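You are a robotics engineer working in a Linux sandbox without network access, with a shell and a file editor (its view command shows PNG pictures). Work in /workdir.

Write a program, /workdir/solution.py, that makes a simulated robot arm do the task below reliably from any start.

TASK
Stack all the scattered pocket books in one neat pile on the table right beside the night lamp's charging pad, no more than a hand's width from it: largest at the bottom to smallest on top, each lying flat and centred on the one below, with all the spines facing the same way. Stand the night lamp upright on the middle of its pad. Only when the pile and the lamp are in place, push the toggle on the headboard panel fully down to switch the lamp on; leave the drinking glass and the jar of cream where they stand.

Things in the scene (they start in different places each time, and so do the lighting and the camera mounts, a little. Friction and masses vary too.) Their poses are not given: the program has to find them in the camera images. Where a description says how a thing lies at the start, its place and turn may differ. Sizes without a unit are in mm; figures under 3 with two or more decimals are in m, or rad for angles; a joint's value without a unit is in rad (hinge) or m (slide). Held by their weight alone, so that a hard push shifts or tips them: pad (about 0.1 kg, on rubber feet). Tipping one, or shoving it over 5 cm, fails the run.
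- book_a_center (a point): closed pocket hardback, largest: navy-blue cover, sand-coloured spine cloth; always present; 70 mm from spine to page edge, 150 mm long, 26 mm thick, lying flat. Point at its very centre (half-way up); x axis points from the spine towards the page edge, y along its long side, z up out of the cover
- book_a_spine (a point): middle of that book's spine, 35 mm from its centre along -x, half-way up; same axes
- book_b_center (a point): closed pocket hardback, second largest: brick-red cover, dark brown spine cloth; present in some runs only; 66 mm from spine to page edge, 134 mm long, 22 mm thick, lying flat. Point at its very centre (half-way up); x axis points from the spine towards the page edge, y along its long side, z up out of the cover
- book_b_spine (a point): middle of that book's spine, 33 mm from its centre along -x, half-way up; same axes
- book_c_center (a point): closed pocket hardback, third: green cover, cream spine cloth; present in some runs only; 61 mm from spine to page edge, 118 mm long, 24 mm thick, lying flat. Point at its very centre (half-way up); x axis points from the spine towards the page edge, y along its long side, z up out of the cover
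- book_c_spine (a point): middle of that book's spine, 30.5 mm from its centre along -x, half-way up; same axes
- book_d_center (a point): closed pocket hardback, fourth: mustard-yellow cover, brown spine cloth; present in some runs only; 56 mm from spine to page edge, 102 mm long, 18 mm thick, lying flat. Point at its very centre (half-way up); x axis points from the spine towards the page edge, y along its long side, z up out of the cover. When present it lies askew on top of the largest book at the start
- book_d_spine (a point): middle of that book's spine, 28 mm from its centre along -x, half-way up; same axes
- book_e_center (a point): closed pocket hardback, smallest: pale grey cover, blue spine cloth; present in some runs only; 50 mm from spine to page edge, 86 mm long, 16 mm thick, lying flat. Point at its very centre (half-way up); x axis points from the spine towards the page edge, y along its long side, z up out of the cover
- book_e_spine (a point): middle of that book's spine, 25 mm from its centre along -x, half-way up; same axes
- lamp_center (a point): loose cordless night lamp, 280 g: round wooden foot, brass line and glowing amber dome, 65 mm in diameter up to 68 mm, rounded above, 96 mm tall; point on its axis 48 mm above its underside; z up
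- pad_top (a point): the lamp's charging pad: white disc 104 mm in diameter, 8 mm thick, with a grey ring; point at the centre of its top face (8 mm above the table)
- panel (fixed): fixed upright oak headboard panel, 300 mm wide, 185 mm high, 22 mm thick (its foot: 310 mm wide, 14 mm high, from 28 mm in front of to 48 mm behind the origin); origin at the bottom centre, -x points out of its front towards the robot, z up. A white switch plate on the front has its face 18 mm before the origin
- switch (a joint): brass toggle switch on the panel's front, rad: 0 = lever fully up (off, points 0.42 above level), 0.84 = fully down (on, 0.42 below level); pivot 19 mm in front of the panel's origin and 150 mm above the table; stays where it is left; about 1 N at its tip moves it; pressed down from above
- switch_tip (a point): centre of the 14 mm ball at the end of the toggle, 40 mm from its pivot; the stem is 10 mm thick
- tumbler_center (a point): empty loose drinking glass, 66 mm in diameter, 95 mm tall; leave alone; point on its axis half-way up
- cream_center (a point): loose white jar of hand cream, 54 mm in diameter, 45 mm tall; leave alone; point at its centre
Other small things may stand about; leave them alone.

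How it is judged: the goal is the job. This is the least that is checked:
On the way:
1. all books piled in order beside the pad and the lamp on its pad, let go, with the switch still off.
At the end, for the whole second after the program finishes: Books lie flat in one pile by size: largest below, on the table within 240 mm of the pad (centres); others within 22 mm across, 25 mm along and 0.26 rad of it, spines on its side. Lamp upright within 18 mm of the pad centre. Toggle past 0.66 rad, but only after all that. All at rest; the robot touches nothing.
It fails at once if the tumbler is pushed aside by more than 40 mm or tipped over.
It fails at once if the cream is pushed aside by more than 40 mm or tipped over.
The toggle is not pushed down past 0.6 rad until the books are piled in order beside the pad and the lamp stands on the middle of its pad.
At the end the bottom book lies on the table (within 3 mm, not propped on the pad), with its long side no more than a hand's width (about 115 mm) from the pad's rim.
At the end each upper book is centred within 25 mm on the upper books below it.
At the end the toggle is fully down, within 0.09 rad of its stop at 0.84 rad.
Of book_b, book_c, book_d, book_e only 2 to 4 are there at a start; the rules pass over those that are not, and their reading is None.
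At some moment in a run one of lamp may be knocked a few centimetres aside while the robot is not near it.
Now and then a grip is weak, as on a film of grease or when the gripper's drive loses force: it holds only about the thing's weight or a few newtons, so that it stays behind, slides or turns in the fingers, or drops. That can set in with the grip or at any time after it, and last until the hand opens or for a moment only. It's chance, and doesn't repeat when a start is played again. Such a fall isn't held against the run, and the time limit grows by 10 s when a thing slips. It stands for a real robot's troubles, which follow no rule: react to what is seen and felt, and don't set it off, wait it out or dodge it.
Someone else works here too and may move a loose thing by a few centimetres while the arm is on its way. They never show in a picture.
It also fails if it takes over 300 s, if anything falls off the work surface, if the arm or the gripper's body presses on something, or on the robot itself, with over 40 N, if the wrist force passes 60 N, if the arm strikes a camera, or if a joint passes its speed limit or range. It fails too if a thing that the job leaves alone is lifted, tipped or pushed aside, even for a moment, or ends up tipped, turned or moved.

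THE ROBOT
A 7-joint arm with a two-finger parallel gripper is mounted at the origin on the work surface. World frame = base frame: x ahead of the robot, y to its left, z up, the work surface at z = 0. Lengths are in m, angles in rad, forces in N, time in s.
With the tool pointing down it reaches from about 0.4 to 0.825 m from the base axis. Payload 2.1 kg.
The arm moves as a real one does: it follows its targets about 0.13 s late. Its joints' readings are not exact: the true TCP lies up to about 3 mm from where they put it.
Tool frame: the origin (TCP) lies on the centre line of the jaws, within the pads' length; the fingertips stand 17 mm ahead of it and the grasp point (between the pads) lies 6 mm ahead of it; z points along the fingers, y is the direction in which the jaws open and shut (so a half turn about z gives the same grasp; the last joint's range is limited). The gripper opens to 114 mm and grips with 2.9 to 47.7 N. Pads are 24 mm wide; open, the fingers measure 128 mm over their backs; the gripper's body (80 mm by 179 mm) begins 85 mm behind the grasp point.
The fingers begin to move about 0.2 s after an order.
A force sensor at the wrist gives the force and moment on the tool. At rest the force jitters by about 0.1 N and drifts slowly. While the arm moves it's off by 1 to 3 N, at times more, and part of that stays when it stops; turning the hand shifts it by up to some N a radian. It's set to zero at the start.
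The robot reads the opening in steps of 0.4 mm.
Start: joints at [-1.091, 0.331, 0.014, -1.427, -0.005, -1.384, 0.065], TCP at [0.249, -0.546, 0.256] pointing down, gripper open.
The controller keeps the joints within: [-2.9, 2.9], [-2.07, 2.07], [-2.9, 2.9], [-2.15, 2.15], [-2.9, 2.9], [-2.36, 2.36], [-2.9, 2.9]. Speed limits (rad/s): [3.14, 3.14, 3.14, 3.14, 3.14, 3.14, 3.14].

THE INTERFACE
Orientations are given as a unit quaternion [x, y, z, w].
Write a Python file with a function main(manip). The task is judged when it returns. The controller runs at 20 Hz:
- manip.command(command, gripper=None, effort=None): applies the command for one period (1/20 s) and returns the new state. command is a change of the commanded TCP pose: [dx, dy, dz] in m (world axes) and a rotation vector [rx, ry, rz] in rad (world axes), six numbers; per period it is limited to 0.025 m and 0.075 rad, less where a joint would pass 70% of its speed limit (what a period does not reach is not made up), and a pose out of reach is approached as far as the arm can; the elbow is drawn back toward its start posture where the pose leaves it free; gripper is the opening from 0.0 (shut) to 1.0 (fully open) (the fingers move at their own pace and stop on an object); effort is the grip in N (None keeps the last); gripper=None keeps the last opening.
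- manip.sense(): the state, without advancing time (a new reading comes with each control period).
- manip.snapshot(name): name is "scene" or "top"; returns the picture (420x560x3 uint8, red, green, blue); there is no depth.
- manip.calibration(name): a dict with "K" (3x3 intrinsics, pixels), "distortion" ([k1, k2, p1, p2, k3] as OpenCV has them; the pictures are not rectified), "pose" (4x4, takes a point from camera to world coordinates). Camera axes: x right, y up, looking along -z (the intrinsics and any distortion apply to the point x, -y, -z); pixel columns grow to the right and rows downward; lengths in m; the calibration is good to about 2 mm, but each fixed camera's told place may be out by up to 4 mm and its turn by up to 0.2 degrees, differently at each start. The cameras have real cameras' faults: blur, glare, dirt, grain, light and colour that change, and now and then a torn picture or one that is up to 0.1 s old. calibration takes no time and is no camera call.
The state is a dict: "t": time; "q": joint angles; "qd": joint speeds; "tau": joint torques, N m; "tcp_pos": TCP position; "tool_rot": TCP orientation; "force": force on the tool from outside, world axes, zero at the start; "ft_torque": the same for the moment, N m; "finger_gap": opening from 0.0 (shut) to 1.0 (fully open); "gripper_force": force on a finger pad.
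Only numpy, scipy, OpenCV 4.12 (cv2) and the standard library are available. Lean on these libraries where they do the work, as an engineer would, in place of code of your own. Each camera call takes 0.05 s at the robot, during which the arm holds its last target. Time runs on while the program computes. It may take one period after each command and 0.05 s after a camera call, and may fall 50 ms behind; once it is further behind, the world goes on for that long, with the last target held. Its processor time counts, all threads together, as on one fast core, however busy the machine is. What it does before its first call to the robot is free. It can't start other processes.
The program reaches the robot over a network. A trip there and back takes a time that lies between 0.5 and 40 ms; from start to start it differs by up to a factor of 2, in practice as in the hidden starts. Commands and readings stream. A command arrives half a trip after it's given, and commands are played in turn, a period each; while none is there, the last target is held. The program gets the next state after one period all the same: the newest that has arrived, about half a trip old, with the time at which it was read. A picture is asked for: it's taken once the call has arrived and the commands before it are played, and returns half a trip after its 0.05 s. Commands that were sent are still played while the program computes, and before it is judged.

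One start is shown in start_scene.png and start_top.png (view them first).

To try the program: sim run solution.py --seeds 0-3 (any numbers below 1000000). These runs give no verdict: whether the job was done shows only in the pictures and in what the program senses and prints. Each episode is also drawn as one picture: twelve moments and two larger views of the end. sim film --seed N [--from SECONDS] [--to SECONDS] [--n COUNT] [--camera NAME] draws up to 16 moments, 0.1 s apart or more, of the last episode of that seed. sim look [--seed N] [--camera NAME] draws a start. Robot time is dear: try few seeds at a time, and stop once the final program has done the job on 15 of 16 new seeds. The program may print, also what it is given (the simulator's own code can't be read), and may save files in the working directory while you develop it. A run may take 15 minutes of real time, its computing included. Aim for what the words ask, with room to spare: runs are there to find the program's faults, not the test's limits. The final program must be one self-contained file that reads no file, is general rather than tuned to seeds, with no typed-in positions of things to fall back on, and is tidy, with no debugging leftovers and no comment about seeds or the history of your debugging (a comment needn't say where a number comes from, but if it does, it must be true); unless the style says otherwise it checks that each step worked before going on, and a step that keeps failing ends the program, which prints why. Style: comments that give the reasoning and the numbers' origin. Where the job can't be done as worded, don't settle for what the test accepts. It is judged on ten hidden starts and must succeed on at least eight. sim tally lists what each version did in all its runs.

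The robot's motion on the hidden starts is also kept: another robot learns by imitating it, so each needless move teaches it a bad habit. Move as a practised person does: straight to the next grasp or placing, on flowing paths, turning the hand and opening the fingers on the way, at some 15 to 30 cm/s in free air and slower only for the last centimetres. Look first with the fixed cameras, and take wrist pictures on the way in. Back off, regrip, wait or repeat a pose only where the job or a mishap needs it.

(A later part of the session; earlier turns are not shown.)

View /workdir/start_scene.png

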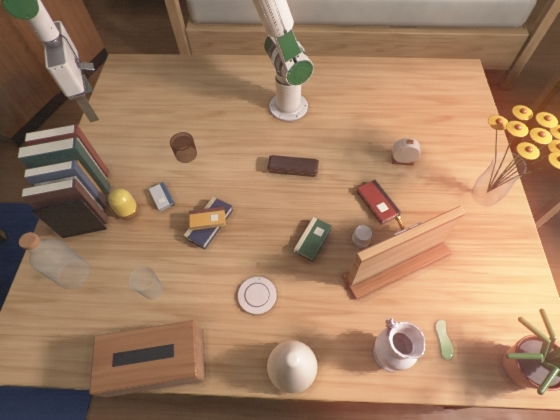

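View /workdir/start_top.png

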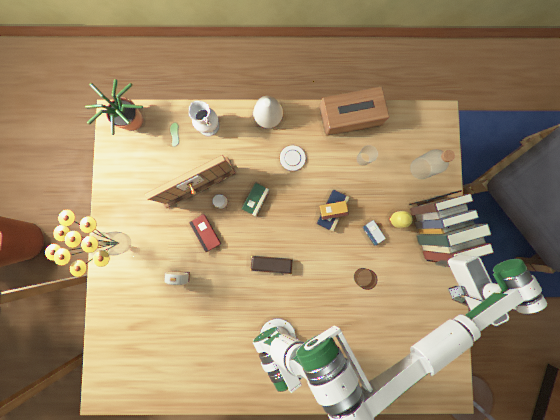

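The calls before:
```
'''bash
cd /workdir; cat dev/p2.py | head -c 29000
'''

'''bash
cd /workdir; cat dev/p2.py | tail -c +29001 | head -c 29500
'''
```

```text


def clutter_points(heights):
    """Points on the tops and the outer walls of the height map."""
    heights = ndimage.maximum_filter(heights, 2)[::2, ::2]
    cells, floor = GRID[::2, ::2] - CELL / 2, ndimage.minimum_filter(heights, 3)
    points = [np.c_[cells[heights > 0], heights[heights > 0]]]
    for z in np.arange(.005, heights.max(), .015):
        wall = cells[(floor < z) & (z < heights)]
        points.append(np.c_[wall, np.full(len(wall), z)])
    return np.vstack(points)


class World:
    """What is believed to be where, kept up to date from the cameras."""

    def __init__(self, manip):
        self.manip, self.held = manip, None
        self.fallen = set()  # things that have dropped, and so may lean on a neighbour
        pictures = {name: [manip.snapshot(name) for _ in range(3)] for name in ("scene", "top")}
        self.cameras = [Camera(name, manip.calibration(name), shots) for name, shots in pictures.items()]
        self.panel = find_panel(self.cameras)
        if self.panel is None or self.panel.quality < .43:  # in practice pictures: true 0.49 or more, false up to 0.45
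            raise GiveUp("cannot find the headboard panel")
        self.hide(manip.sense())
        self.things = find_things(self.cameras, self.panel)
        missing = [name for name in ("book_a", "lamp", "pad") if name not in self.things]
        if missing:
            raise GiveUp("cannot find " + ", ".join(missing))
        align(self.cameras, list(self.things.values()))
        for name, thing in self.things.items():
            self.things[name] = fit(self.cameras, thing, self.others(name), (1., .8))
        heights = clutter_heights(self.cameras, list(self.things.values()))
        self.clutter, self.uncluttered = clutter_points(heights), heights == 0
        self.books = sorted(name for name in self.things if name.startswith("book"))  # largest first
        self.fresh, self.lamp = self.cameras, self.things["lamp"]
        self.unchecked = set()  # things put down and not seen since

    def others(self, *names):
        return [thing for name, thing in self.things.items() if name not in names and name != self.held]

    def on_top_of(self, name):
        """Whatever lies on that thing, the highest first."""
        low = self.things[name]
        above = [thing for thing in self.others(name) if (thing.base > low.top - .004 or thing.name in self.fallen and name not in self.fallen and thing.top > low.base)
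                 and low.outside(thing.to_world(thing.skin)[:, :2]).min() < -.004]
        return sorted(above, key=lambda thing: -thing.base)

    def obstacles(self, *without):
        """Surface points of everything on the table, by name."""
        clouds = {thing.name: thing.to_world(thing.skin) for thing in self.others(*without)}
        return {**clouds, "panel": self.panel.to_world(Panel.skin), "clutter": self.clutter}

    def hide(self, *states, load=()):
        pieces = self.panel.outline() + [piece for state in states for piece in robot_outline(state)] + list(load)
        for camera in self.cameras:
            camera.hide(pieces)

    def view_of(self, thing, pose, gap, load=()):
        """The share of a thing that the better camera would see with the hand at that pose, and that camera."""
        pieces = self.panel.outline() + robot_outline({"q": joints_at(pose), "finger_gap": gap / OPENING}) + list(load)
        shares = []
        for camera in self.cameras:
            canvas = np.zeros_like(camera.hidden)
            fill(canvas, camera.project(thing.to_world(thing.hull)), 1)
            whole = cv2.countNonZero(canvas)
            for piece in pieces:
                fill(canvas, camera.project(piece), 0)
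            shares.append(cv2.countNonZero(canvas) / max(whole, 1))
        return max(shares), self.cameras[np.argmax(shares)]

    def look(self, earlier, load=(), camera=None):
        """New pictures, from both cameras unless one is named.

        A picture may be 0.1 s old, so the arm is masked both where it was earlier and where it is.
        """
        self.fresh = [camera] if camera else self.cameras
        pictures = [self.manip.snapshot(camera.name) for camera in self.fresh]
        self.hide(earlier, self.manip.sense(), load=load)
        for camera, picture in zip(self.fresh, pictures):
            camera.update(picture)

    def refit(self, thing, others):
        """Fit from the believed pose. In a partial view a shadow can pass for an edge, so there the
        belief stands unless the fit explains the pictures clearly better."""
        new = fit(self.fresh, thing, others, (1.3, .8))
        if .1 < new.share < .75 and differ(thing, new, .003):
            same = fit(self.fresh, thing, others, ())
            if same.quality > max(.75 * new.quality, PRESENT):
                return same
        return new

    def in_doubt(self, name, aimed_at=False):
        """Quick test of the latest pictures: is the thing no longer about where it is believed to be?

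        Small differences just update the belief, unless the hand is already aimed at the thing.
        """
        old = self.things[name]
        new = self.refit(old, self.others(name))
        TRACE("doubt", name, len(self.fresh), old, new)
        if new.share < .3:
            return False
        noise = np.interp(new.share, (.45, .75), (.01, .006))  # about twice a fit's error, which grows as less is seen
        if new.quality < (.1 if name == "tumbler" else .25) or differ(old, new, noise if aimed_at else .013):
            return True
        self.unchecked.discard(name)
        if new.share > .7 and new.quality > .5 and (len(self.fresh) == 2 or differ(old, new, noise)):
            self.things[name] = new
        return False

    def relocate(self, name, reach=.12):
        """Search for a thing around where it was. Returns the best fit, or None if nothing fits."""
        old, others = self.things[name], self.others(name)
        riders = self.on_top_of(name) if reach < .2 else []
        supports = [thing for thing in others if thing not in riders and name != "pad"]
        near = (np.linalg.norm(GRID - old.xy, axis=-1) < reach) & self.uncluttered  # a dark case can pass for a book
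        stay = self.refit(rested(old, supports), others)
        shapes = [self.lamp.at(old.pose, old.base), FallenLamp(self.lamp).at(old.pose)] if name == "lamp" else [old]
        found = [search(self.fresh, shape, others, near, 4 if reach < .2 else 12, supports) for shape in shapes]
        found = max(filter(None, found), key=lambda thing: thing.quality, default=None)
        # Where little is seen a fit means little, so a new place has to be clearly better.
        if not (found and found.share > .25 and found.quality > stay.quality + (.03 if found.share > .75 else .15)):
            found = stay
        if abs(rested(found, supports).base - found.base) > .002:
            found = fit(self.fresh, rested(found, supports), others)
        TRACE("relocate", name, len(self.fresh), old, found)
        return found if found.quality > PRESENT and found.share > .25 else None


def differ(one, two, by):
    """Whether two poses of a thing differ by more than a distance, at its middle or through a turn."""
    return (np.linalg.norm(one.xy - two.xy) > by or abs(one.top - two.top) > .004
            or one.freedoms == 3 and .055 * abs(wrap(one.pose[2] - two.pose[2])) > by)


# ---------------------------------------------------------------------------- planning
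# A hand pose is (x, y, z, yaw, pitch): the point between the fingertips, the heading of the tool's
# x axis (not wrapped, so that it stands for the last joint's angle) and the lean about the jaws' axis.
# Costs are roughly in seconds.

SPEED, TURN_RADIUS = .28, .2  # m/s; a turn counts as an arc of this radius, which keeps it under 1.5 rad/s


def tool_frame(pose):
    return rot_z(pose[3]) @ np.diag([1., -1, -1]) @ rot_y(pose[4])


def joints_at(poses):
    """The joint angles at hand poses, with the elbow straight up, where the controller roughly keeps it."""
    x, y, z, yaw, pitch = np.transpose(poses)
    length = WRIST_LENGTH + FINGERTIP
    x, y = x - length * np.sin(pitch) * np.cos(yaw), y - length * np.sin(pitch) * np.sin(yaw)
    out, up = np.hypot(x, y), z + length * np.cos(pitch) - SHOULDER_HEIGHT
    elbow = np.arccos(np.clip((out ** 2 + up ** 2 - UPPER_ARM ** 2 - FOREARM ** 2) / (2 * UPPER_ARM * FOREARM), -1, 1))
    shoulder = np.arctan2(out, up) - np.arctan2(FOREARM * np.sin(elbow), UPPER_ARM + FOREARM * np.cos(elbow))
    base = np.arctan2(y, x) - STAGGER / out
    # The wrist's three joints are the Euler angles of the tool in the forearm's frame.
    sin, cos, turn = np.sin(shoulder + elbow), np.cos(shoulder + elbow), yaw - base
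    ahead, aside, down = np.sin(pitch) * np.cos(turn), np.sin(pitch) * np.sin(turn), np.cos(pitch)
    last = np.arctan2(-np.sin(turn) * sin, down * np.cos(turn) * sin + np.sin(pitch) * cos)
    return np.transpose([base, shoulder, 0 * x, -elbow, np.arctan2(aside, ahead * cos + down * sin),
                         -np.arccos(np.clip(ahead * sin - down * cos, -1, 1)), wrap(last + turn) - turn])


ELBOW_LIMIT = 2.11  # of 2.15 rad


def within_range(pose):
    """The pose with the whole turns of its yaw that suit the last joint, or None if the arm cannot take it."""
    *_, elbow, roll, bend, last = joints_at(pose)
    # The last joint goes to 2.9 rad; the rest is kept for the elbow's sway. A straight elbow or wrist is singular.
    if abs(wrap(last)) > 2.66 or not .6 < -elbow < ELBOW_LIMIT or not .35 < -bend < 2.25 or abs(roll) > 1.4:
        return None
    return np.add(pose, (0, 0, 0, last - wrap(last), 0))


def travel_cost(a, b):
    return np.linalg.norm([*(a[:3] - b[:3]), *(TURN_RADIUS * (a[3:] - b[3:]))]) / SPEED


def box_distance(x, y, z, box):
    """Signed distance of points from a box."""
    dx, dy, dz = (np.maximum(low - v, v - high) for v, (low, high) in zip((x, y, z), box))
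    return (np.sqrt(np.maximum(dx, 0) ** 2 + np.maximum(dy, 0) ** 2 + np.maximum(dz, 0) ** 2)
            + np.minimum(np.maximum(np.maximum(dx, dy), dz), 0))


def nearby(obstacles, xy, radius=.3):
    """The obstacles' points within a radius, to save time later."""
    return {name: cloud[np.linalg.norm(cloud[:, :2] - xy, axis=1) < radius] for name, cloud in obstacles.items()}


def clearances(poses, gaps, obstacles, load=None, sweep=0.):
    """Distance of the fingers, the body and the load from each obstacle: an array (3, poses, obstacles).

    load is a box in the level frame of the hand; sweep lengthens the hand backwards by its way in.
    """
    poses = np.asarray(poses, np.float32)
    margin = .13 + .3 * np.abs(poses[:, 4]).max()
    low, high = poses[:, :3].min(axis=0) - (margin, margin, .06), poses[:, :3].max(axis=0) + (margin, margin, 1)
    clouds = [np.vstack([cloud[((cloud > low) & (cloud < high)).all(axis=1)], (9, 9, 9)]) for cloud in obstacles.values()]
    starts = np.cumsum([0] + [len(cloud) for cloud in clouds[:-1]])
    points = np.vstack(clouds).astype(np.float32).T.copy()
    finger, _, *body = (hand_boxes(0) - [[0], [0], [FINGERTIP]] - [[0, 0], [0, 0], [sweep, 0]]).tolist()
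    result = np.ones((3, len(poses), len(clouds)))
    for i, (pose, gap) in enumerate(zip(poses, np.broadcast_to(gaps, len(poses)).tolist())):
        offsets = points - pose[:3, None]
        x, y, z = tool_frame(pose).T.astype(np.float32) @ offsets
        result[0, i] = np.minimum.reduceat(box_distance(x, np.abs(y) - gap / 2, z, finger), starts)
        result[1, i] = np.minimum.reduceat(np.min([box_distance(x, y, z, box) for box in body], axis=0), starts)
        if load is not None:
            result[2, i] = np.minimum.reduceat(box_distance(*(rot_z(pose[3]).T.astype(np.float32) @ offsets), load), starts)
    return result


def crowding(distance, wanted):
    """Cost of passing this close: none at the wanted distance, as much as an extra move at touching."""
    return 8 * np.maximum(1 - np.asarray(distance) / wanted, 0) ** 3


def hand_cost(pose, gap, thing, obstacles):
    """Cost of having the hand round the thing at this pose, and the obstacle that adds most to it."""
    clouds = {name: cloud[cloud[:, 2] > thing.base + .003] for name, cloud in obstacles.items() if len(cloud)}
    clouds[thing.name] = thing.to_world(thing.skin)
    fingers, body, _ = clearances([pose], gap, clouds, sweep=.06)[:, 0]
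    costs = {}
    for name, to_fingers, to_body in zip(clouds, fingers, body):
        if name == thing.name:
            costs[name] = crowding(to_body, .012)
        elif name == "clutter":  # its outline is generous, so it never quite rules a grip out
            costs[name] = min(crowding(to_fingers, .02) + crowding(to_body, .025), 9 - 100 * min(to_fingers, to_body, 0))
        else:  # brushing a book does no harm; brushing the glass or the jar does
            wanted = .015 if name.startswith("book") else .028
            costs[name] = crowding(to_fingers, wanted) + crowding(to_body, .03)
    return sum(costs.values()), max(costs, key=costs.get)


class Grip:
    """A way to hold a thing: the hand's turn relative to it, lean, offset along the pads, and opening."""

    def __init__(self, thing, turn, pitch, shift, margin, width):
        self.turn, self.pitch, self.shift, self.width, self.gap = turn, pitch, shift, width, width + 2 * margin
        # The fingers' lowest corner stays 4 mm over what a book lies on, as the arm may be 3 mm out.
        # The lamp is held on its straight part, deep enough that it can slide a little.
        self.tip_height = (.025 if thing.freedoms == 2 else .004) + .012 * abs(np.sin(pitch))
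        self.hold_height = (self.tip_height + min(thing.height, .068)) / 2
        self.rights_lamp = isinstance(thing, FallenLamp) and pitch != 0
        self.keeps_lamp_down = isinstance(thing, FallenLamp) and pitch == 0
        if isinstance(thing, FallenLamp):
            self.tip_height, self.hold_height = thing.height / 2 - .022 * np.cos(pitch), thing.height / 2
        self.cost = 1.5 * abs(pitch) + 40 * abs(shift) + 100 * max(abs(shift) - thing.length / 4, 0) + 150 * (.013 - margin) + (width != thing.width)

    def at_placing(self):
        """The same hold when the thing is put down: a fallen lamp is stood up by a quarter turn about the jaws."""
        grip = copy.copy(self)
        if self.rights_lamp:
            grip.pitch, grip.shift = self.pitch - np.sign(self.pitch) * np.pi / 2, 0.
            grip.hold_height = .048 - np.sign(self.pitch) * self.shift
            grip.tip_height, grip.rights_lamp = grip.hold_height - .022 * np.cos(grip.pitch), False
        return grip

    def pose(self, thing, turn=None):
        """The hand's pose on the thing, or None if the arm cannot take it."""
        yaw = thing.pose[2] + (self.turn if turn is None else turn)
        ahead = self.shift + (self.hold_height - self.tip_height) * np.tan(self.pitch)
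        return within_range([*(thing.xy + ahead * rot_z(yaw)[:2, 0]), thing.base + self.tip_height, yaw, self.pitch])


def grips(thing):
    pitches, margins = (0, .15, -.15, .3, -.3, .45, -.45, .6, -.6), (.013, .008)
    if thing.freedoms == 2:
        options = itertools.product(np.arange(16) * np.pi / 8, pitches, [0], margins[:1], [thing.width])
    elif isinstance(thing, FallenLamp):  # to right it the hand leans over the dome, and ends up leaning the other way
        options = [(-side * np.pi / 2, side * pitch, 0, .013, thing.width) for side in (1, -1) for pitch in (0, .6, .785, .97)]
    else:
        shifts = [s for s in .015 * np.arange(-4, 5) if abs(s) < thing.length / 2 - .012]
        options = list(itertools.product((np.pi / 2, -np.pi / 2), pitches, shifts, margins, [thing.width]))
        if thing.length + .026 < OPENING:
            options += itertools.product((0, np.pi), pitches, [0], margins, [thing.length])
    return sorted((Grip(thing, *option) for option in options), key=lambda grip: grip.cost)


class Pick:
    """The ways to take one thing from where it lies; each is costed only when it might be the best."""

    def __init__(self, thing, obstacles, squeeze=(0, 0)):
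        """squeeze is a unit vector along which the jaws had best close, if there is one."""
        self.thing, self.squeeze, self.costs = thing, squeeze, {}
        self.obstacles = {name: cloud for name, cloud in obstacles.items() if name != thing.name}
        self.around = nearby(self.obstacles, thing.xy, .22)
        self.grips = [(grip, pose) for grip in grips(thing) if (pose := grip.pose(thing)) is not None]

    def best(self, hand, goal, at_goal=None, bound=np.inf):
        """(cost, grip, pose, cost and name of the worst obstacle) to bring the thing to goal.

        grip is None if no way costs less than bound.
        """
        best, at_goal = (bound, None, None, None), at_goal or nearby(self.obstacles, goal.xy, .22)
        least = np.linalg.norm(goal.xy - self.thing.xy) / SPEED - .1
        for grip, pose in self.grips:
            if grip.cost + least > best[0]:
                break
            places = placings(grip, pose, goal)
            cost = grip.cost + 3 * abs(rot_z(pose[3])[:2, 0] @ self.squeeze)
            cost += 0 if hand is None else .5 * travel_cost(hand, pose)
            if not places or cost + travel_cost(pose, places[0]) > best[0]:
                continue
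            if grip not in self.costs:
                self.costs[grip] = hand_cost(pose, grip.gap, self.thing, self.around)
            cost += self.costs[grip][0]
            if cost + travel_cost(pose, places[0]) < best[0]:
                cost += best_placing(grip, pose, goal, at_goal)[0]
                best = min(best, (cost, grip, pose, self.costs[grip]), key=lambda option: option[0])
        return best


def placings(grip, pose, goal):
    """Hand poses that put the held thing at goal, the nearest first. A round thing may be turned at will."""
    if grip.keeps_lamp_down and goal.freedoms == 2 or grip.rights_lamp and goal.freedoms == 3:
        return []
    turns = [None] if goal.freedoms == 3 else pose[3] - goal.pose[2] + np.arange(-4, 5) * np.pi / 8
    poses = [grip.at_placing().pose(goal, turn) for turn in turns]
    return sorted((p for p in poses if p is not None), key=lambda p: travel_cost(pose, p))


def best_placing(grip, pose, goal, obstacles):
    best = (np.inf, None)
    for place in placings(grip, pose, goal):
        if travel_cost(pose, place) < best[0]:
            cost = travel_cost(pose, place) + hand_cost(place, grip.width + RELEASE, goal, obstacles)[0]
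            best = min(best, (cost, place), key=lambda option: option[0])
    return best


RELEASE = .018  # how much the jaws open to let go


def pad_gap(book, pad):
    """Distance from the book's long side to the pad's rim, or infinity if the pad is not beside that side."""
    across, along = np.abs(book.to_local(pad.xy))
    return across - (book.width + pad.width) / 2 if along < .06 else np.inf


def room_around(thing, obstacles):
    """Distance from the thing's footprint to each obstacle's."""
    return {name: thing.outside(cloud[:, :2]).min(initial=1) for name, cloud in obstacles.items()}


def footprints(obstacles):
    """The obstacles thinned to one point for each 5 mm of table."""
    return {name: cloud[np.unique(np.round(cloud[:, :2] / CELL) @ (1000, 1), return_index=True)[1]]
            for name, cloud in obstacles.items()}


def choose_site(world):
    """Where the largest book should lie: beside the pad, clear of things, and quick to bring every book to."""
    book, pad = world.things["book_a"], world.things["pad"]
    leaving = ["book_a"] + [thing.name for thing in world.on_top_of("book_a")]
    obstacles = world.obstacles(*leaving)
    ground = footprints(nearby(world.obstacles("pad", *leaving), pad.xy))
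    sites = []
    # A gap of about 45 mm is close, yet leaves room for a finger and for the pad to be nudged either way.
    for bearing, gap, slide in itertools.product(np.arange(24) * np.pi / 12, (.045, .03, .07), (0, .025, -.025)):
        xy = pad.xy + rot_z(bearing)[:2, :2] @ ((book.width + pad.width) / 2 + gap, slide)
        if .46 < np.linalg.norm(xy) < .79:
            site = book.at((*xy, bearing), 0.)
            room = room_around(site, ground)
            cost = sum(min(crowding(d, .045), 7) if name.startswith(("book", "lamp")) else crowding(d, .05)
                       for name, d in room.items())  # books and the lamp could be moved away first
            sites.append((cost + 30 * abs(gap - .045) + 30 * abs(slide), site))
    finalists = {}  # the best at each bearing
    for cost, site in sorted(sites, key=lambda option: option[0] + sum(
            np.linalg.norm(option[1].xy - world.things[name].xy) for name in world.books) / SPEED):
        finalists.setdefault(site.pose[2], (cost, site))
    options = [(cost, site.at(site.pose + (0, 0, flip))) for cost, site in list(finalists.values())[:6] for flip in (0, np.pi)]
    if .015 < pad_gap(book, pad) < .09 and book.base == 0:
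        options.insert(0, (0, book))  # it may as well stay
    picks = {name: Pick(world.things[name], world.obstacles(*(leaving if name == "book_a" else
                                                              [n for n in world.books if n < name])))
             for name in world.books}
    best = (np.inf, None)
    for cost, site in options:
        base, around = 0., nearby(obstacles, site.xy, .22)
        for name, pick in picks.items():
            goal = pick.thing.at(site.pose, base)
            if not (site is book and name == "book_a") and cost < best[0]:
                cost += 2 + pick.best(None, goal, around, min(20, best[0] - cost))[0]  # 2 s to grip and to let go
            base = goal.top
        best = min(best, (cost, site), key=lambda option: option[0])
    if best[1] is None:
        raise GiveUp("there is no place within reach beside the pad")
    return best[1]


def choose_parking(world, name, hand, site):
    """A free spot for a book that is in the way (or a fallen lamp), between where it is and the pile."""
    book = world.things[name]
    obstacles = {**world.obstacles(name), "site": site.to_world(site.skin)}
    free = np.ones(GRID.shape[:2], np.uint8)
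    for cloud in obstacles.values():
        cells = np.round((cloud[:, :2] - GRID[0, 0]) / CELL).astype(int)
        free[tuple(cells[((cells >= 0) & (cells < free.shape)).all(axis=1)].T)] = 0
    room = cv2.distanceTransform(free, cv2.DIST_L2, 5) * CELL
    spots = GRID[::3, ::3][(GRID_RADIUS[::3, ::3] > .45) & (GRID_RADIUS[::3, ::3] < .76)]
    options = []
    for yaw in book.pose[2] + np.arange(-5, 7) * np.pi / 6:
        spine = spots[:, None] + np.outer((-.5, 0, .5), rot_z(yaw)[:2, 1]) * (book.length - book.width)
        clear = sample(room, ((spine - GRID[0, 0]) / CELL)[..., ::-1]).min(axis=1) - book.width / 2
        away = np.hypot(np.linalg.norm(spots - book.xy, axis=1), TURN_RADIUS * wrap(yaw - book.pose[2]))
        back = np.hypot(np.linalg.norm(spots - site.xy, axis=1), TURN_RADIUS * wrap(yaw - site.pose[2]))
        cost = 2 * (away + back) / SPEED + crowding(clear, .06)  # room for the fingers round its neighbours too
        options += [(cost[i], book.at((*spots[i], yaw), 0.)) for i in np.argsort(cost)[:3]]
    options.sort(key=lambda option: option[0])
    # From the spot it must be possible to go on to its own place in one plain move.
    final = world.lamp.at(world.things["pad"].pose, .008) if name == "lamp" else book.at(site.pose, 0.)
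    plain = [grip for grip in grips(book) if grip.rights_lamp or grip.cost < .01]
    options = [(cost, spot) for cost, spot in options
               if any(placings(grip, pose, final) for grip in plain if (pose := grip.pose(spot)) is not None)]
    pick, best = Pick(book, obstacles), (np.inf, None)
    for cost, spot in options[:12]:
        best = min(best, (cost + pick.best(hand, spot, bound=best[0] - cost + 1e-6)[0], spot), key=lambda option: option[0])
    if best[1] is None:
        raise GiveUp(f"{name} is out of reach, or there is no free place to put it aside")
    return best[1]


def arch(start, end, rise, fall, bow):
    """A path that leaves along the vector rise, arrives against fall, and sweeps over in between, bowed to its left."""
    out, back = start + (*rise, 0, 0), end + (*fall, 0, 0)
    leave, middle, arrive = start + .4 * (out - start), (out + back) / 2, end + .4 * (back - end)
    t = np.linspace(0, 1, 40, endpoint=False)[:, None]
    sweep = np.vstack([(1 - t) ** 2 * leave + 2 * t * (1 - t) * out + t ** 2 * middle,
                       (1 - t) ** 2 * middle + 2 * t * (1 - t) * back + t ** 2 * arrive])
    bulge = np.sin(np.pi * np.vstack([t ** 2 / 2, 1 - (1 - t) ** 2 / 2]))
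    sweep[:, :2] += bow * bulge * rot_z(np.arctan2(*(end - start)[1::-1]))[:2, 1]
    for _ in range(25):  # a straight line may pass nearer to the base than the elbow allows
        if joints_at(sweep[10:-10])[:, 3].min() > -ELBOW_LIMIT:
            break
        sweep[:, :2] += .01 * bulge * middle[:2] / np.linalg.norm(middle[:2])
    return resample(np.vstack([start, sweep, arrive, end]))


def path_lengths(path):
    steps = np.diff(path, axis=0) * (1, 1, 1, TURN_RADIUS, TURN_RADIUS)
    return np.r_[0, np.cumsum(np.linalg.norm(steps, axis=1))]


def resample(path, step=.004):
    lengths = path_lengths(path)
    return np.array([np.interp(span(0, lengths[-1] + 1e-6, step), lengths, column) for column in path.T]).T


def ways_out(pose):
    """Directions in which to leave a pose: back along the fingers or, if that differs, straight up."""
    return [-tool_frame(pose)[:, 2]] + [np.array([0, 0, 1.])] * int(abs(pose[4]) > .05)


def shortfall(path, gaps, obstacles, load):
    """For every fifth pose of a path, by how much it comes too close to something.

    25 mm are asked for, or near either end what the end itself has.
    """
    index = np.unique(np.r_[0:len(path):5, len(path) - 1])
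    poses = path[index]
    clear = clearances(poses, np.where(index < len(path) / 3, *gaps), obstacles, load)
    wanted = np.full_like(clear, .025)
    for end in (0, -1):
        aside = np.min([np.linalg.norm(np.cross(poses[:, :3] - poses[end, :3], way), axis=1)
                        for way in ways_out(poses[end])], axis=0)
        wanted = np.minimum(wanted, np.minimum(clear[:, [end]] - .002, .6 * clear[:, [end]]) + .15 * aside[:, None])
    return index / (len(path) - 1), (wanted - clear).max(axis=(0, 2))


def plan_path(start, end, gaps, obstacles, load=None, airborne=False, fall=None):
    """The shortest arch that clears everything; gaps are the openings on leaving and on arriving."""
    distance = np.linalg.norm(end[:2] - start[:2])
    height = .05 + .08 * distance
    rise, fall = 0. if airborne else height, fall or height
    if airborne and distance < .08:
        fall = np.clip(start[2] - end[2], .035, fall)  # a small correction need not climb
    obstacles = nearby(obstacles, (start + end)[:2] / 2, distance / 2 + .3)
    ways = list(itertools.product(ways_out(start), ways_out(end)[::1 if load is None else -1]))  # set down squarely
    # A load may drop, so it had better not pass within 9 cm of the glass or the jar, unless an end is that near.
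    fragile = [obstacles[name][:, :2].mean(axis=0) for name in ("tumbler", "cream")
               if load is not None and len(obstacles.get(name, ()))]
    fragile = [(xy, min(.09, np.linalg.norm(start[:2] - xy), np.linalg.norm(end[:2] - xy))) for xy in fragile]
    # Best-first search over (ways, 3 cm steps higher at the start and at the end, 3.5 cm steps of bow).
    waiting, tried, best = {(way, 0, 0, 0): .01 * way for way in range(len(ways))}, set(), (np.inf, None)
    while waiting and len(tried) < 80 and min(waiting.values()) < best[0]:
        way, up, down, side = key = min(waiting, key=waiting.get)
        extra = waiting.pop(key)
        tried.add(key)
        path = arch(start, end, (rise + .03 * up) * ways[way][0], (fall + .03 * down) * ways[way][1], .035 * side)
        where, short = shortfall(path, gaps, obstacles, load)
        over = max([0] + [reach - np.linalg.norm(path[:, :2] - xy, axis=1).min() for xy, reach in fragile])
        # A mm less room than wanted is worth 2 cm of detour; a mm further over the glass or the jar, 5 mm.
        best = min(best, (extra + 20 * max(short.max(), 0) + 5 * over, path, key, short.max()), key=lambda option: option[0])
        if short.max() > 0 or over > .005:
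            higher = (way, up + int((where[short > 0] < .6).any()), down + int((where[short > 0] > .4).any()), side)
            for other in {higher, (way, up, down, side - 1), (way, up, down, side + 1)} - tried:
                waiting[other] = .01 * way + .025 * (other[1] + other[2] + abs(other[3]) ** 2 * .7)
    TRACE("path", best[3], rise + .03 * best[2][1], fall + .03 * best[2][2], best[2], len(tried))
    return best[1]


# ---------------------------------------------------------------------------- moving

PERIOD = .05
GRIP_FORCE = 2
```

```text
2  # N: some ten times the weight of the heaviest thing


class Arm:
    """Keeps count of the commanded pose and plays paths at a smooth speed."""

    def __init__(self, manip):
        self.manip, self.gap, self.speed = manip, OPENING, 0.
        self.history = deque([manip.sense()], maxlen=8)
        tcp, frame = link_frames(START_JOINTS)[-1]
        self.adopt(tcp + FINGERTIP * frame[:, 2], frame)
        self.step()
        self.resync(.008)

    @property
    def state(self):
        return self.history[-1]

    @property
    def opening(self):
        return self.state["finger_gap"] * OPENING

    def force(self, count=3):
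        return np.mean([state["force"] for state in list(self.history)[-count:]], axis=0)

    def measured(self, count=1):
        """The fingertips' point and the tool's frame, averaged over the last readings."""
        states = list(self.history)[-count:]
        frame = Rotation.from_quat([state["tool_rot"] for state in states]).mean().as_matrix()
        return np.mean([state["tcp_pos"] for state in states], axis=0) + FINGERTIP * frame[:, 2], frame

    def adopt(self, point, frame):
        middle = np.arctan2(point[1], point[0]) - self.state["q"][6]
        yaw = middle + wrap(np.arctan2(frame[0, 1], -frame[1, 1]) - middle)
        self.point, self.frame = point, frame
        self.pose = np.array([*point, yaw, np.arctan2(frame[2, 0], -frame[2, 2])])

    def resync(self, slack=.0045):
        """At rest the readings show the commanded pose; adopt them if a limit has swallowed part of a move."""
        point, frame = self.measured(2)
        TRACE("offset", point - self.point, Rotation.from_matrix(frame @ self.frame.T).as_rotvec())
        if np.linalg.norm(point - self.point) > slack or Rotation.from_matrix(frame.T @ self.frame).magnitude() > .03:
            TRACE("resync", point - self.point)
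            self.adopt(point, frame)

    def step(self, pose=None):
        """One control period, towards the pose if one is given."""
        change = np.zeros(6)
        if pose is not None:
            frame = tool_frame(pose)
            change = np.r_[pose[:3] - self.point - FINGERTIP * (frame - self.frame)[:, 2],
                           Rotation.from_matrix(frame @ self.frame.T).as_rotvec()]
            self.point, self.frame, self.pose = pose[:3].copy(), frame, pose.copy()
        self.history.append(self.manip.command(change, gripper=self.gap / OPENING, effort=GRIP_FORCE))
        TRACE("step", self.pose, self.gap, self.state)

    def wait(self, periods):
        for _ in range(periods):
            self.step()

    def follow(self, path, watch=lambda done, left: None, arrive=.025, careful=.03, guarded=True):
        """Play a path. Returns None at its end, else "contact", "astray" or what watch returned to stop it.

        watch is called every period with the distances done and left. arrive is the final speed, and
        careful the length of the last stretch, on which the fingers might land on something.
        """
        lengths = path_lengths(path)
        left = lengths[-1] - lengths
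        heading = np.gradient(path[:, :3], lengths, axis=0)
        bend = ndimage.uniform_filter1d(np.linalg.norm(np.gradient(heading, lengths, axis=0), axis=1), 5)
        joint_rate = np.abs(np.gradient(joints_at(path), lengths, axis=0)).max(axis=1)
        # At most 1 m/s^2 round bends, 1.7 rad/s in a joint (the controller cuts in at 2.2) and 0.7 m/s^2 along
        # the path. A finger that landed on a book at 0.1 m/s pressed with 40 N before the arm could react.
        limit = np.min([np.full_like(left, SPEED), (bend + 1e-6) ** -.5, 1.7 / (joint_rate + 1e-6),
                        np.where(left < careful, np.minimum(arrive + 2.2 * left, max(arrive, .09)), SPEED)], axis=0)
        limit = np.sqrt(np.minimum.accumulate((limit ** 2 + 1.4 * lengths)[::-1])[::-1] - 1.4 * lengths)
        done, self.speed, reason, pushes = 0., 0., None, deque([self.force()[2]] * 12, maxlen=12)
        worst = 0
        while done < lengths[-1]:
            self.speed = min(self.speed + (-1.5 if reason else .7) * PERIOD, np.interp(done, lengths, limit))
            if self.speed <= 0:
                break
            done = min(done + self.speed * PERIOD, lengths[-1])
            self.step(np.array([np.interp(done, lengths, column) for column in path.T]))
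            # The sensor is out by some N in motion, so contact is a quick rise on the way down, or a large force.
            force = self.state["force"]
            landed = lengths[-1] - done < careful + .01 and force[2] > np.median(pushes) + 6
            pushes.append(force[2])
            if guarded and (landed or done > .02 and np.linalg.norm(force) > 16):
                self.yield_to_contact()
                return "contact"
            off = np.linalg.norm(path[:, :3] - self.measured()[0], axis=1).min()
            worst = max(worst, off)
            reason = reason or ("astray" if guarded and done > .02 and off > .012 else watch(done, lengths[-1] - done))
        TRACE("off", worst)
        if reason == "astray":
            self.wait(6)
            self.resync()
        return reason

    def yield_to_contact(self):
        """The command runs ahead of the arm; take it back to where the arm is, so that it stops pushing."""
        point = self.measured()[0]
        self.step(np.r_[self.point + np.clip(point - self.point, -.014, .014), self.pose[3:]])

    def retreat(self, distance):
        """Draw back along the fingers and come to rest."""
        end = self.pose - np.r_[distance * self.frame[:, 2], 0, 0]
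        self.follow(resample(np.array([self.pose, end])), arrive=.06, careful=.005, guarded=False)

    def await_grip(self):
        """Wait until the closing fingers have stopped, on the thing or on each other."""
        for _ in range(25):
            self.step()
            steady = abs(self.state["finger_gap"] - self.history[-2]["finger_gap"]) * OPENING < .0005
            if self.opening < .003 or steady and self.state["gripper_force"] > .2:
                break

    def await_release(self):
        """Wait until the opening fingers are off the thing; the arm lags enough for them to finish."""
        for _ in range(15):
            if self.opening > self.gap - RELEASE + .002:
                break
            self.step()


# ---------------------------------------------------------------------------- the job

class Job:
    """Decides each move afresh from what is believed, so a mishap only changes what is left to do."""
    TRIES = 7

    def __init__(self, manip):
        self.world = World(manip)
        self.arm = Arm(manip)
        self.site, self.switched, self.missed = choose_site(self.world), False, 0
        self.airborne, self.tries = True, {}
        self.load = None  # the held thing's box in the level frame of the hand

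    def run(self):
        while True:
            move = self.next_move()
            if move is None and self.switched:
                return
            name = move[0] if move else "toggle"
            self.tries[name] = self.tries.get(name, 0) + 1
            if self.tries[name] > self.TRIES or self.arm.state["t"] > 270:
                raise GiveUp(f"{name} is still not in place after {self.tries[name] - 1} tries")
            if move and move[2]:
                self.transfer(*move)
            elif move:
                self.slide_free(name)
            else:
                self.press_toggle()

    # ---- what to do next

    def piled(self):
        """The books that lie as they should, from the bottom up. The limits are some 60% of the task's."""
        things, pile = self.world.things, []
        for book in (things[name] for name in self.world.books if name != self.world.held):
            if not pile:
                good = (book.name == "book_a" and book.base == 0 and .004 < pad_gap(book, things["pad"]) < .1
                        and np.linalg.norm(book.xy - self.site.xy) < .06
                        and abs(wrap(book.pose[2] - self.site.pose[2])) < .5)
            else:
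                good = (book.name == self.world.books[len(pile)] and abs(book.base - pile[-1].top) < .004
                        and all(np.linalg.norm(book.xy - low.xy) < .014 for low in pile)
                        and abs(wrap(book.pose[2] - pile[0].pose[2])) < .16)
            if not good:
                break
            pile.append(book)
        return pile

    def goal(self, name):
        """Where that thing belongs, given the pile and the pad as they are now."""
        thing, pad = self.world.things[name], self.world.things["pad"]
        if name == "lamp":
            return self.world.lamp.at((*pad.xy, 0), pad.top)
        pile = [book for book in self.piled() if book.name < name]
        if not pile and not .015 < pad_gap(self.site, pad) < .09:  # the pad has been moved
            self.site = choose_site(self.world)
        return thing.at(pile[0].pose, pile[-1].top) if pile else thing.at(self.site.pose, 0.)

    def next_move(self):
        """None if all is in place, else (name, spot, grip, pose).

        spot is None for the thing's own place; grip is None if there is no room for the fingers.
        """
        world, things = self.world, self.world.things
        pile = self.piled()
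        if pile:
            self.site = pile[0]
        if len(pile) < len(world.books):
            name = world.books[len(pile)]
        elif np.linalg.norm(things["lamp"].xy - things["pad"].xy) > .01 or things["lamp"].freedoms == 3:
            name = "lamp"
        else:
            return None
        return self.clear_the_way(name, [book.name for book in pile])

    def clear_the_way(self, name, keep, spot=None):
        """The move of that thing, or first of one that lies on it, on its place or in the hand's way."""
        world = self.world
        goal = spot or self.goal(name)
        loose = [thing for thing in world.others(name, "pad", "cream", "tumbler", *keep)]
        blockers = [thing for thing in world.on_top_of(name) if thing in loose]
        blockers += [thing for thing in sorted(loose, key=lambda thing: -thing.base) if thing.top > goal.base
                     and goal.outside(thing.to_world(thing.skin)[:, :2]).min() < .012]
        if not blockers:
            # A lamp knocked onto the pad's rim leans away from it; jaws closing that way set it upright.
            thing = world.things[name]
            away = thing.xy - goal.xy
            squeeze = away / np.linalg.norm(away) if thing.freedoms == 2 and np.linalg.norm(away) < .09 else (0, 0)
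            cost, grip, pose, worst = Pick(thing, world.obstacles(), squeeze).best(self.arm.pose, goal)
            TRACE("plan", name, cost, grip and vars(grip), worst)
            if grip is None and spot is None:  # too far a turn or lean for the arm: do it in two
                return self.clear_the_way(name, keep, choose_parking(world, name, self.arm.pose, self.site))
            if grip is None:
                raise GiveUp(f"{name} is out of reach")
            blockers = [other for other in loose if other.name == worst[1] and worst[0] > 5
                        and thing not in world.on_top_of(other.name)]
            if not blockers:
                stuck = worst[0] > 6.5 and worst[1] != "clutter" and name != "lamp"
                return name, spot, None if stuck else grip, pose
        other = blockers[0].name
        spot = None if other == "lamp" else choose_parking(world, other, self.arm.pose, self.site)
        return self.clear_the_way(other, [*keep, name], spot)

    # ---- looking

    def load_outline(self, point, yaw):
        return [] if self.load is None else [point + corners(*self.load) @ rot_z(yaw).T]

    def look(self, camera=None):
        self.world.look(self.arm.history[-2], self.load_outline(self.arm.measured()[0], self.arm.pose[3]), camera)

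    def viewpoint(self, path, name, gap, latest):
        """(Distance before the path's end, camera) for a look: as late as the hand still leaves the thing in view."""
        lengths, options = path_lengths(path), []
        for left in np.arange(latest, max(min(latest + .2, lengths[-1]), latest + .01), .025):
            behind = min(.15 * SPEED, .15 * (.03 + 3 * left))  # the arm lags the command by about 0.15 s
            pose = path[np.searchsorted(lengths, lengths[-1] - left - behind)]
            share, camera = self.world.view_of(self.world.things[name], pose, gap, self.load_outline(pose[:3], pose[3]))
            options.append((min(share, .85) - left, left, camera))
            if share > .85:
                break
        return max(options, key=lambda option: option[0])[1:]

    def watched(self, first=()):
        """The things worth checking, those named first. A book under another shows too little of itself."""
        world = self.world
        names = [name for name in world.things if name != world.held
                 and not (name.startswith("book") and world.on_top_of(name))]
        return sorted(names, key=lambda name: [*first, name].index(name))

    def review(self, doubted, fallen=None):
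        """Look again, standing still, and find the doubted things."""
        world = self.world
        self.look()
        for name in doubted:
            old = world.things[name]
            under = [low.name for low in world.others(name) if old in world.on_top_of(low.name)] * (name != fallen)
            new = None if name == fallen else world.relocate(name)
            new = new or self.hunt(name)
            if new is None:
                continue
            world.things[name] = new
            world.unchecked.discard(name)
            if differ(old, new, .008):
                print(f"{self.arm.state['t']:.1f} s: {name} is {1000 * np.linalg.norm(new.xy - old.xy):.0f} mm from where it was expected")
                for low in sorted(under, key=lambda low: -world.things[low].base):  # they may have gone with it
                    world.things[low] = world.relocate(low) or world.things[low]
                world.things[name] = rested(new, [world.things[low] for low in under]) if under and not new.base else new

    def review_all(self, *names, fallen=None):
        """After a mishap: find these things, then whatever else has been knocked."""
        self.review(names, fallen)
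        if doubted := [name for name in self.watched() if name not in names and self.world.in_doubt(name)]:
            self.review(doubted)

    def hunt(self, name):
        """Search more widely for a thing, moving the arm out of the view if need be."""
        arm, world = self.arm, self.world
        if name in ("cream", "tumbler") or world.held:
            return None  # the belief stands until the hand is free, or for things that nothing moves far
        found = world.relocate(name, .3)
        if found and found.share > .6 and found.quality > .55:
            return found
        area = Round("area", .22, .03, [("pad", (.11, .02))]).at(world.things[name].pose, 0.)
        bearing = np.arctan2(*area.xy[::-1])
        turn = arm.pose[3] - np.arctan2(arm.pose[1], arm.pose[0])
        views = [np.array([.5 * np.cos(b), .5 * np.sin(b), .22, b + np.clip(turn, -2, 2), 0])
                 for b in np.arange(-.8, .9, .1) if abs(b - bearing) > .25]
        views.sort(key=lambda pose: travel_cost(arm.pose, pose) + 20 * (1 - world.view_of(area, pose, arm.gap)[0]))
        for reach, view in ((.3, views[0]), (1., max(views, key=lambda pose: travel_cost(views[0], pose)))):
            arm.follow(plan_path(arm.pose, view, (arm.gap,) * 2, world.obstacles(), airborne=True, fall=.01),
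                       arrive=.06, careful=.005)
            self.airborne = True
            self.look()
            if found := world.relocate(name, reach):
                return found
        raise GiveUp(f"cannot find {name} any more")

    def fly(self, end, gap, concerns, grip=None):
        """Go to a pose, looking once on the way in. Returns None on arrival, else why it stopped short."""
        arm, world = self.arm, self.world
        gaps = (arm.opening, grip.width if grip else gap)
        path = plan_path(arm.pose, end, gaps, world.obstacles(), self.load, self.airborne)
        TRACE("fly", path)
        change_at = 0 if self.airborne else .04  # the fingers must first be clear of what they let go
        queue, doubted = None, []
        # After the look there must be room to stop above the thing.
        latest = .055 if grip else world.things[concerns[0]].top - end[2] + .04
        if concerns:
            look_at, camera = self.viewpoint(path, concerns[0], gaps[1], latest)

        def watch(done, left):
            nonlocal queue
            if done > change_at:
                arm.gap = gap
            if not grip and left < latest + .01 and arm.opening < gap - .015:
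                return "shut"  # a short way in from a push or the toggle
            if grip and arm.opening < grip.width - .004:
                return "dropped"
            if queue is None and concerns and left < look_at:
                self.look(camera)
                queue = [name for name in self.watched(concerns)
                         if name in concerns or np.linalg.norm(world.things[name].xy - end[:2]) < .16]
                arm.speed = min(arm.speed, .14)  # the picture has slowed the arm; do not lurch on
            for name in (queue or [])[:2]:  # two checks fit into a period
                queue.remove(name)
                if world.in_doubt(name, aimed_at=name == concerns[0]):
                    doubted.append(name)
                    return "doubt"
            return None

        if not grip:
            arm.await_release()
        reason = arm.follow(path, watch, careful=(.03 if grip else latest - .03) + .03 * bool(world.fallen))
        self.airborne = reason is not None and arm.pose[2] > min(path[0, 2], end[2]) + .03
        if reason == "doubt":
            self.review(doubted)
        elif reason == "shut":
            arm.await_release()
        TRACE("flown", reason)
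        return reason

    # ---- acting

    def let_go(self, width):
        self.arm.gap = min(width + RELEASE, OPENING)
        self.arm.step()
        self.world.held = self.load = None

    def transfer(self, name, spot, grip, pose):
        """Take a thing to its place or to a parking spot. Any mishap just ends the attempt."""
        arm, world = self.arm, self.world
        reason = self.fly(pose, grip.gap, [name, *world.unchecked])
        if reason == "contact":
            print(f"{arm.state['t']:.1f} s: touched something on the way to {name}")
            arm.retreat(.06)
            self.airborne = True
            self.review_all(name)
        if reason:
            return

        pile = self.piled()
        # The pictures are taken and checked while the fingers close.
        arm.gap = 0.
        arm.step()
        self.look()
        doubted = [other for other in self.watched() if world.in_doubt(other)]
        arm.await_grip()
        arm.resync()
        # A square hold reads within 1 mm of the width. A thing that lies aslant may never give one.
        if abs(arm.opening - grip.width) > (.012 if name in world.fallen else .0025 * self.tries[name]):
            print(f"{arm.state['t']:.1f} s: no proper hold on {name}")
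            self.let_go(grip.gap - RELEASE)
            arm.await_release()
            arm.retreat(.08)
            self.airborne = True
            self.review_all(name)
            return
        if doubted:
            self.review(doubted)
        if len(self.piled()) < len(pile):
            self.let_go(grip.gap - RELEASE)  # the pile has to be put right first
            return
        self.carry(name, spot, self.as_held(name, grip))

    def as_held(self, name, grip):
        """The grip as it turned out: the jaws centre and square the thing, but not along their pads."""
        thing, pose = self.world.things[name], self.arm.pose
        grip = copy.copy(grip)
        along = (pose[:2] - thing.xy) @ rot_z(pose[3])[:2, 0]
        grip.shift = along - (grip.hold_height - grip.tip_height) * np.tan(grip.pitch)
        half = (thing.width + thing.length - grip.width) / 2 + .02 * grip.rights_lamp  # it swings as it is righted
        self.load = ((-along - half, -along + half), (-grip.width / 2, grip.width / 2),
                     (-grip.tip_height, thing.height - grip.tip_height))
        self.world.held = name
        self.world.fallen.discard(name)
        return grip

    def carry(self, name, spot, grip):
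        arm, world = self.arm, self.world
        for _ in range(self.TRIES):
            goal = spot or self.goal(name)
            place = best_placing(grip, arm.pose, goal, world.obstacles())[1]
            if place is None:  # its place has turned out of the last joint's range
                spot = choose_parking(world, name, arm.pose, self.site)
                continue
            pile = self.piled()
            concerns = [] if spot else ["pad"] if name == "lamp" or not pile else [pile[-1].name]
            reason = self.fly(place, 0., concerns, grip)
            if reason == "dropped":
                self.recover(name, grip)
                return
            if reason == "contact" and np.linalg.norm(arm.pose[:3] - place[:3]) > .04:
                print(f"{arm.state['t']:.1f} s: touched something while carrying {name}")
                arm.retreat(.04)
                self.airborne = True
                self.review_all()
            elif reason in (None, "contact"):
                self.airborne = False
                self.let_go(grip.width)
                world.things[name] = goal
                world.unchecked.add(name)
                return
        raise GiveUp(f"cannot get {name} to its place")

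    def recover(self, name, grip):
        """The fingers have closed on nothing: find the thing, and whatever it may have knocked."""
        arm, world = self.arm, self.world
        print(f"{arm.state['t']:.1f} s: {name} slipped out of the fingers")
        self.let_go(grip.gap - RELEASE)
        world.fallen.add(name)
        thing = world.things[name]
        lost_at = arm.history[0]["tcp_pos"][:2]  # the oldest reading is from about when it went
        world.things[name] = rested(thing.at((*lost_at, thing.pose[2])), world.others(name))
        arm.await_release()
        if arm.pose[2] < world.things[name].top + .03:
            arm.retreat(.04)
        self.airborne = True
        arm.wait(6)  # it has to come to rest before it is looked for
        self.review_all(name, fallen=name)

    def slide_free(self, name):
        """Push a book 5 cm along its length with the shut fingers, to get it off or away from a neighbour."""
        arm, world = self.arm, self.world
        book, obstacles, options = world.things[name], world.obstacles(name), []
        room = room_around(book, obstacles)
        for side, turn in itertools.product((1, -1), (0, np.pi)):
            way = side * rot_z(book.pose[2])[:2, 1]
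            start = within_range([*(book.xy - way * (book.length / 2 + .022)), book.base + .008, book.pose[2] + turn, 0])
            end = start is not None and within_range(start + (*(.065 * way), 0, 0, 0))
            after = room_around(book.at(book.pose + (*(.05 * way), 0)), obstacles)
            if start is not None and end is not None and all(after[k] > min(room[k] - .003, .015) or room[k] < 0 for k in room):
                cost = hand_cost(start, 0, book, obstacles)[0] + hand_cost(end, 0, book, obstacles)[0]
                options.append((cost + travel_cost(arm.pose, start), start, end))
        if not options:
            raise GiveUp(f"there is no room to grip {name} or to push it free")
        _, start, end = min(options, key=lambda option: option[0])
        print(f"{arm.state['t']:.1f} s: pushing {name} free")
        arm.await_release()
        if not self.airborne:
            arm.retreat(.05)
        arm.gap, self.airborne = 0., True
        arm.await_grip()
        if not arm.follow(plan_path(arm.pose, start, (0, 0), world.obstacles(), airborne=True), careful=.06):
            arm.follow(resample(np.array([start, end])), careful=1.)
        arm.retreat(.07)
        self.review_all(name, fallen=name)

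    def press_toggle(self):
        """Push the toggle down with the shut fingers, until its stop is felt."""
        arm, world = self.arm, self.world
        # The fingertips are 24 mm wide across the lever; they come down 3 mm short of the ball's centre,
        # which swings 3.5 mm outwards on its way.
        aside = (0, .008, -.008)[self.missed % 3]  # after a miss, try to either side
        up, down = (world.panel.to_world(Panel.lever(angle) + (.002, aside, .007)) for angle in (0., .84))
        poses = [within_range([*up[:2], up[2] + .025, world.panel.pose[2] + side * np.pi / 2 + turn, 0])
                 for side in (-1, 1) for turn in (0, -.4, .4)]
        above = min((pose for pose in poses if pose is not None), key=lambda pose: travel_cost(arm.pose, pose), default=None)
        if above is None:
            raise GiveUp("the toggle is out of reach")
        path = plan_path(arm.pose, above, (arm.opening, 0), world.obstacles(), None, self.airborne, fall=.03)
        change_at = 0 if self.airborne else .08

        def shut(done, left):
            arm.gap = 0. if done > change_at or left < .01 else arm.gap

        arm.await_release()
        reason = arm.follow(path, shut, arrive=.06, careful=.01)
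        self.airborne = True
        # The last look before switching on: everything has to be in place now.
        self.look()
        doubted = [name for name in self.watched() if world.in_doubt(name) or name in world.unchecked]
        if doubted:
            self.review(doubted)
        if reason or self.next_move():
            return
        if arm.opening > .003:
            arm.await_grip()
        rest = arm.force()[2]
        bottom = np.r_[above[:2], down[2] - .008, above[3:]]  # 8 mm past the stop, more than the arm is out
        stopped = arm.follow(resample(np.array([arm.pose, bottom])),
                             lambda done, left: "stop" if left < .02 and arm.state["force"][2] > rest + 4 else None, arrive=.01)
        for _ in range(4):  # the arm is still on its way when the last command has gone
            if not stopped:
                arm.step()
                stopped = arm.state["force"][2] > rest + 4
        height = arm.measured()[0][2]
        TRACE("toggle", stopped, height - down[2])
        arm.retreat(.06)
        self.look()
        self.switched = bool(stopped) and abs(height - down[2]) < .007
        if not self.switched:
            self.missed += 1
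            print(f"{arm.state['t']:.1f} s: did not feel the toggle's stop")
        if doubted := [name for name in self.watched() if world.in_doubt(name)]:
            self.review(doubted)


def main(manip):
    try:
        Job(manip).run()
        print("done: books piled, lamp on its pad, switch on")
    except GiveUp as reason:
        print("gave up:", reason)
```

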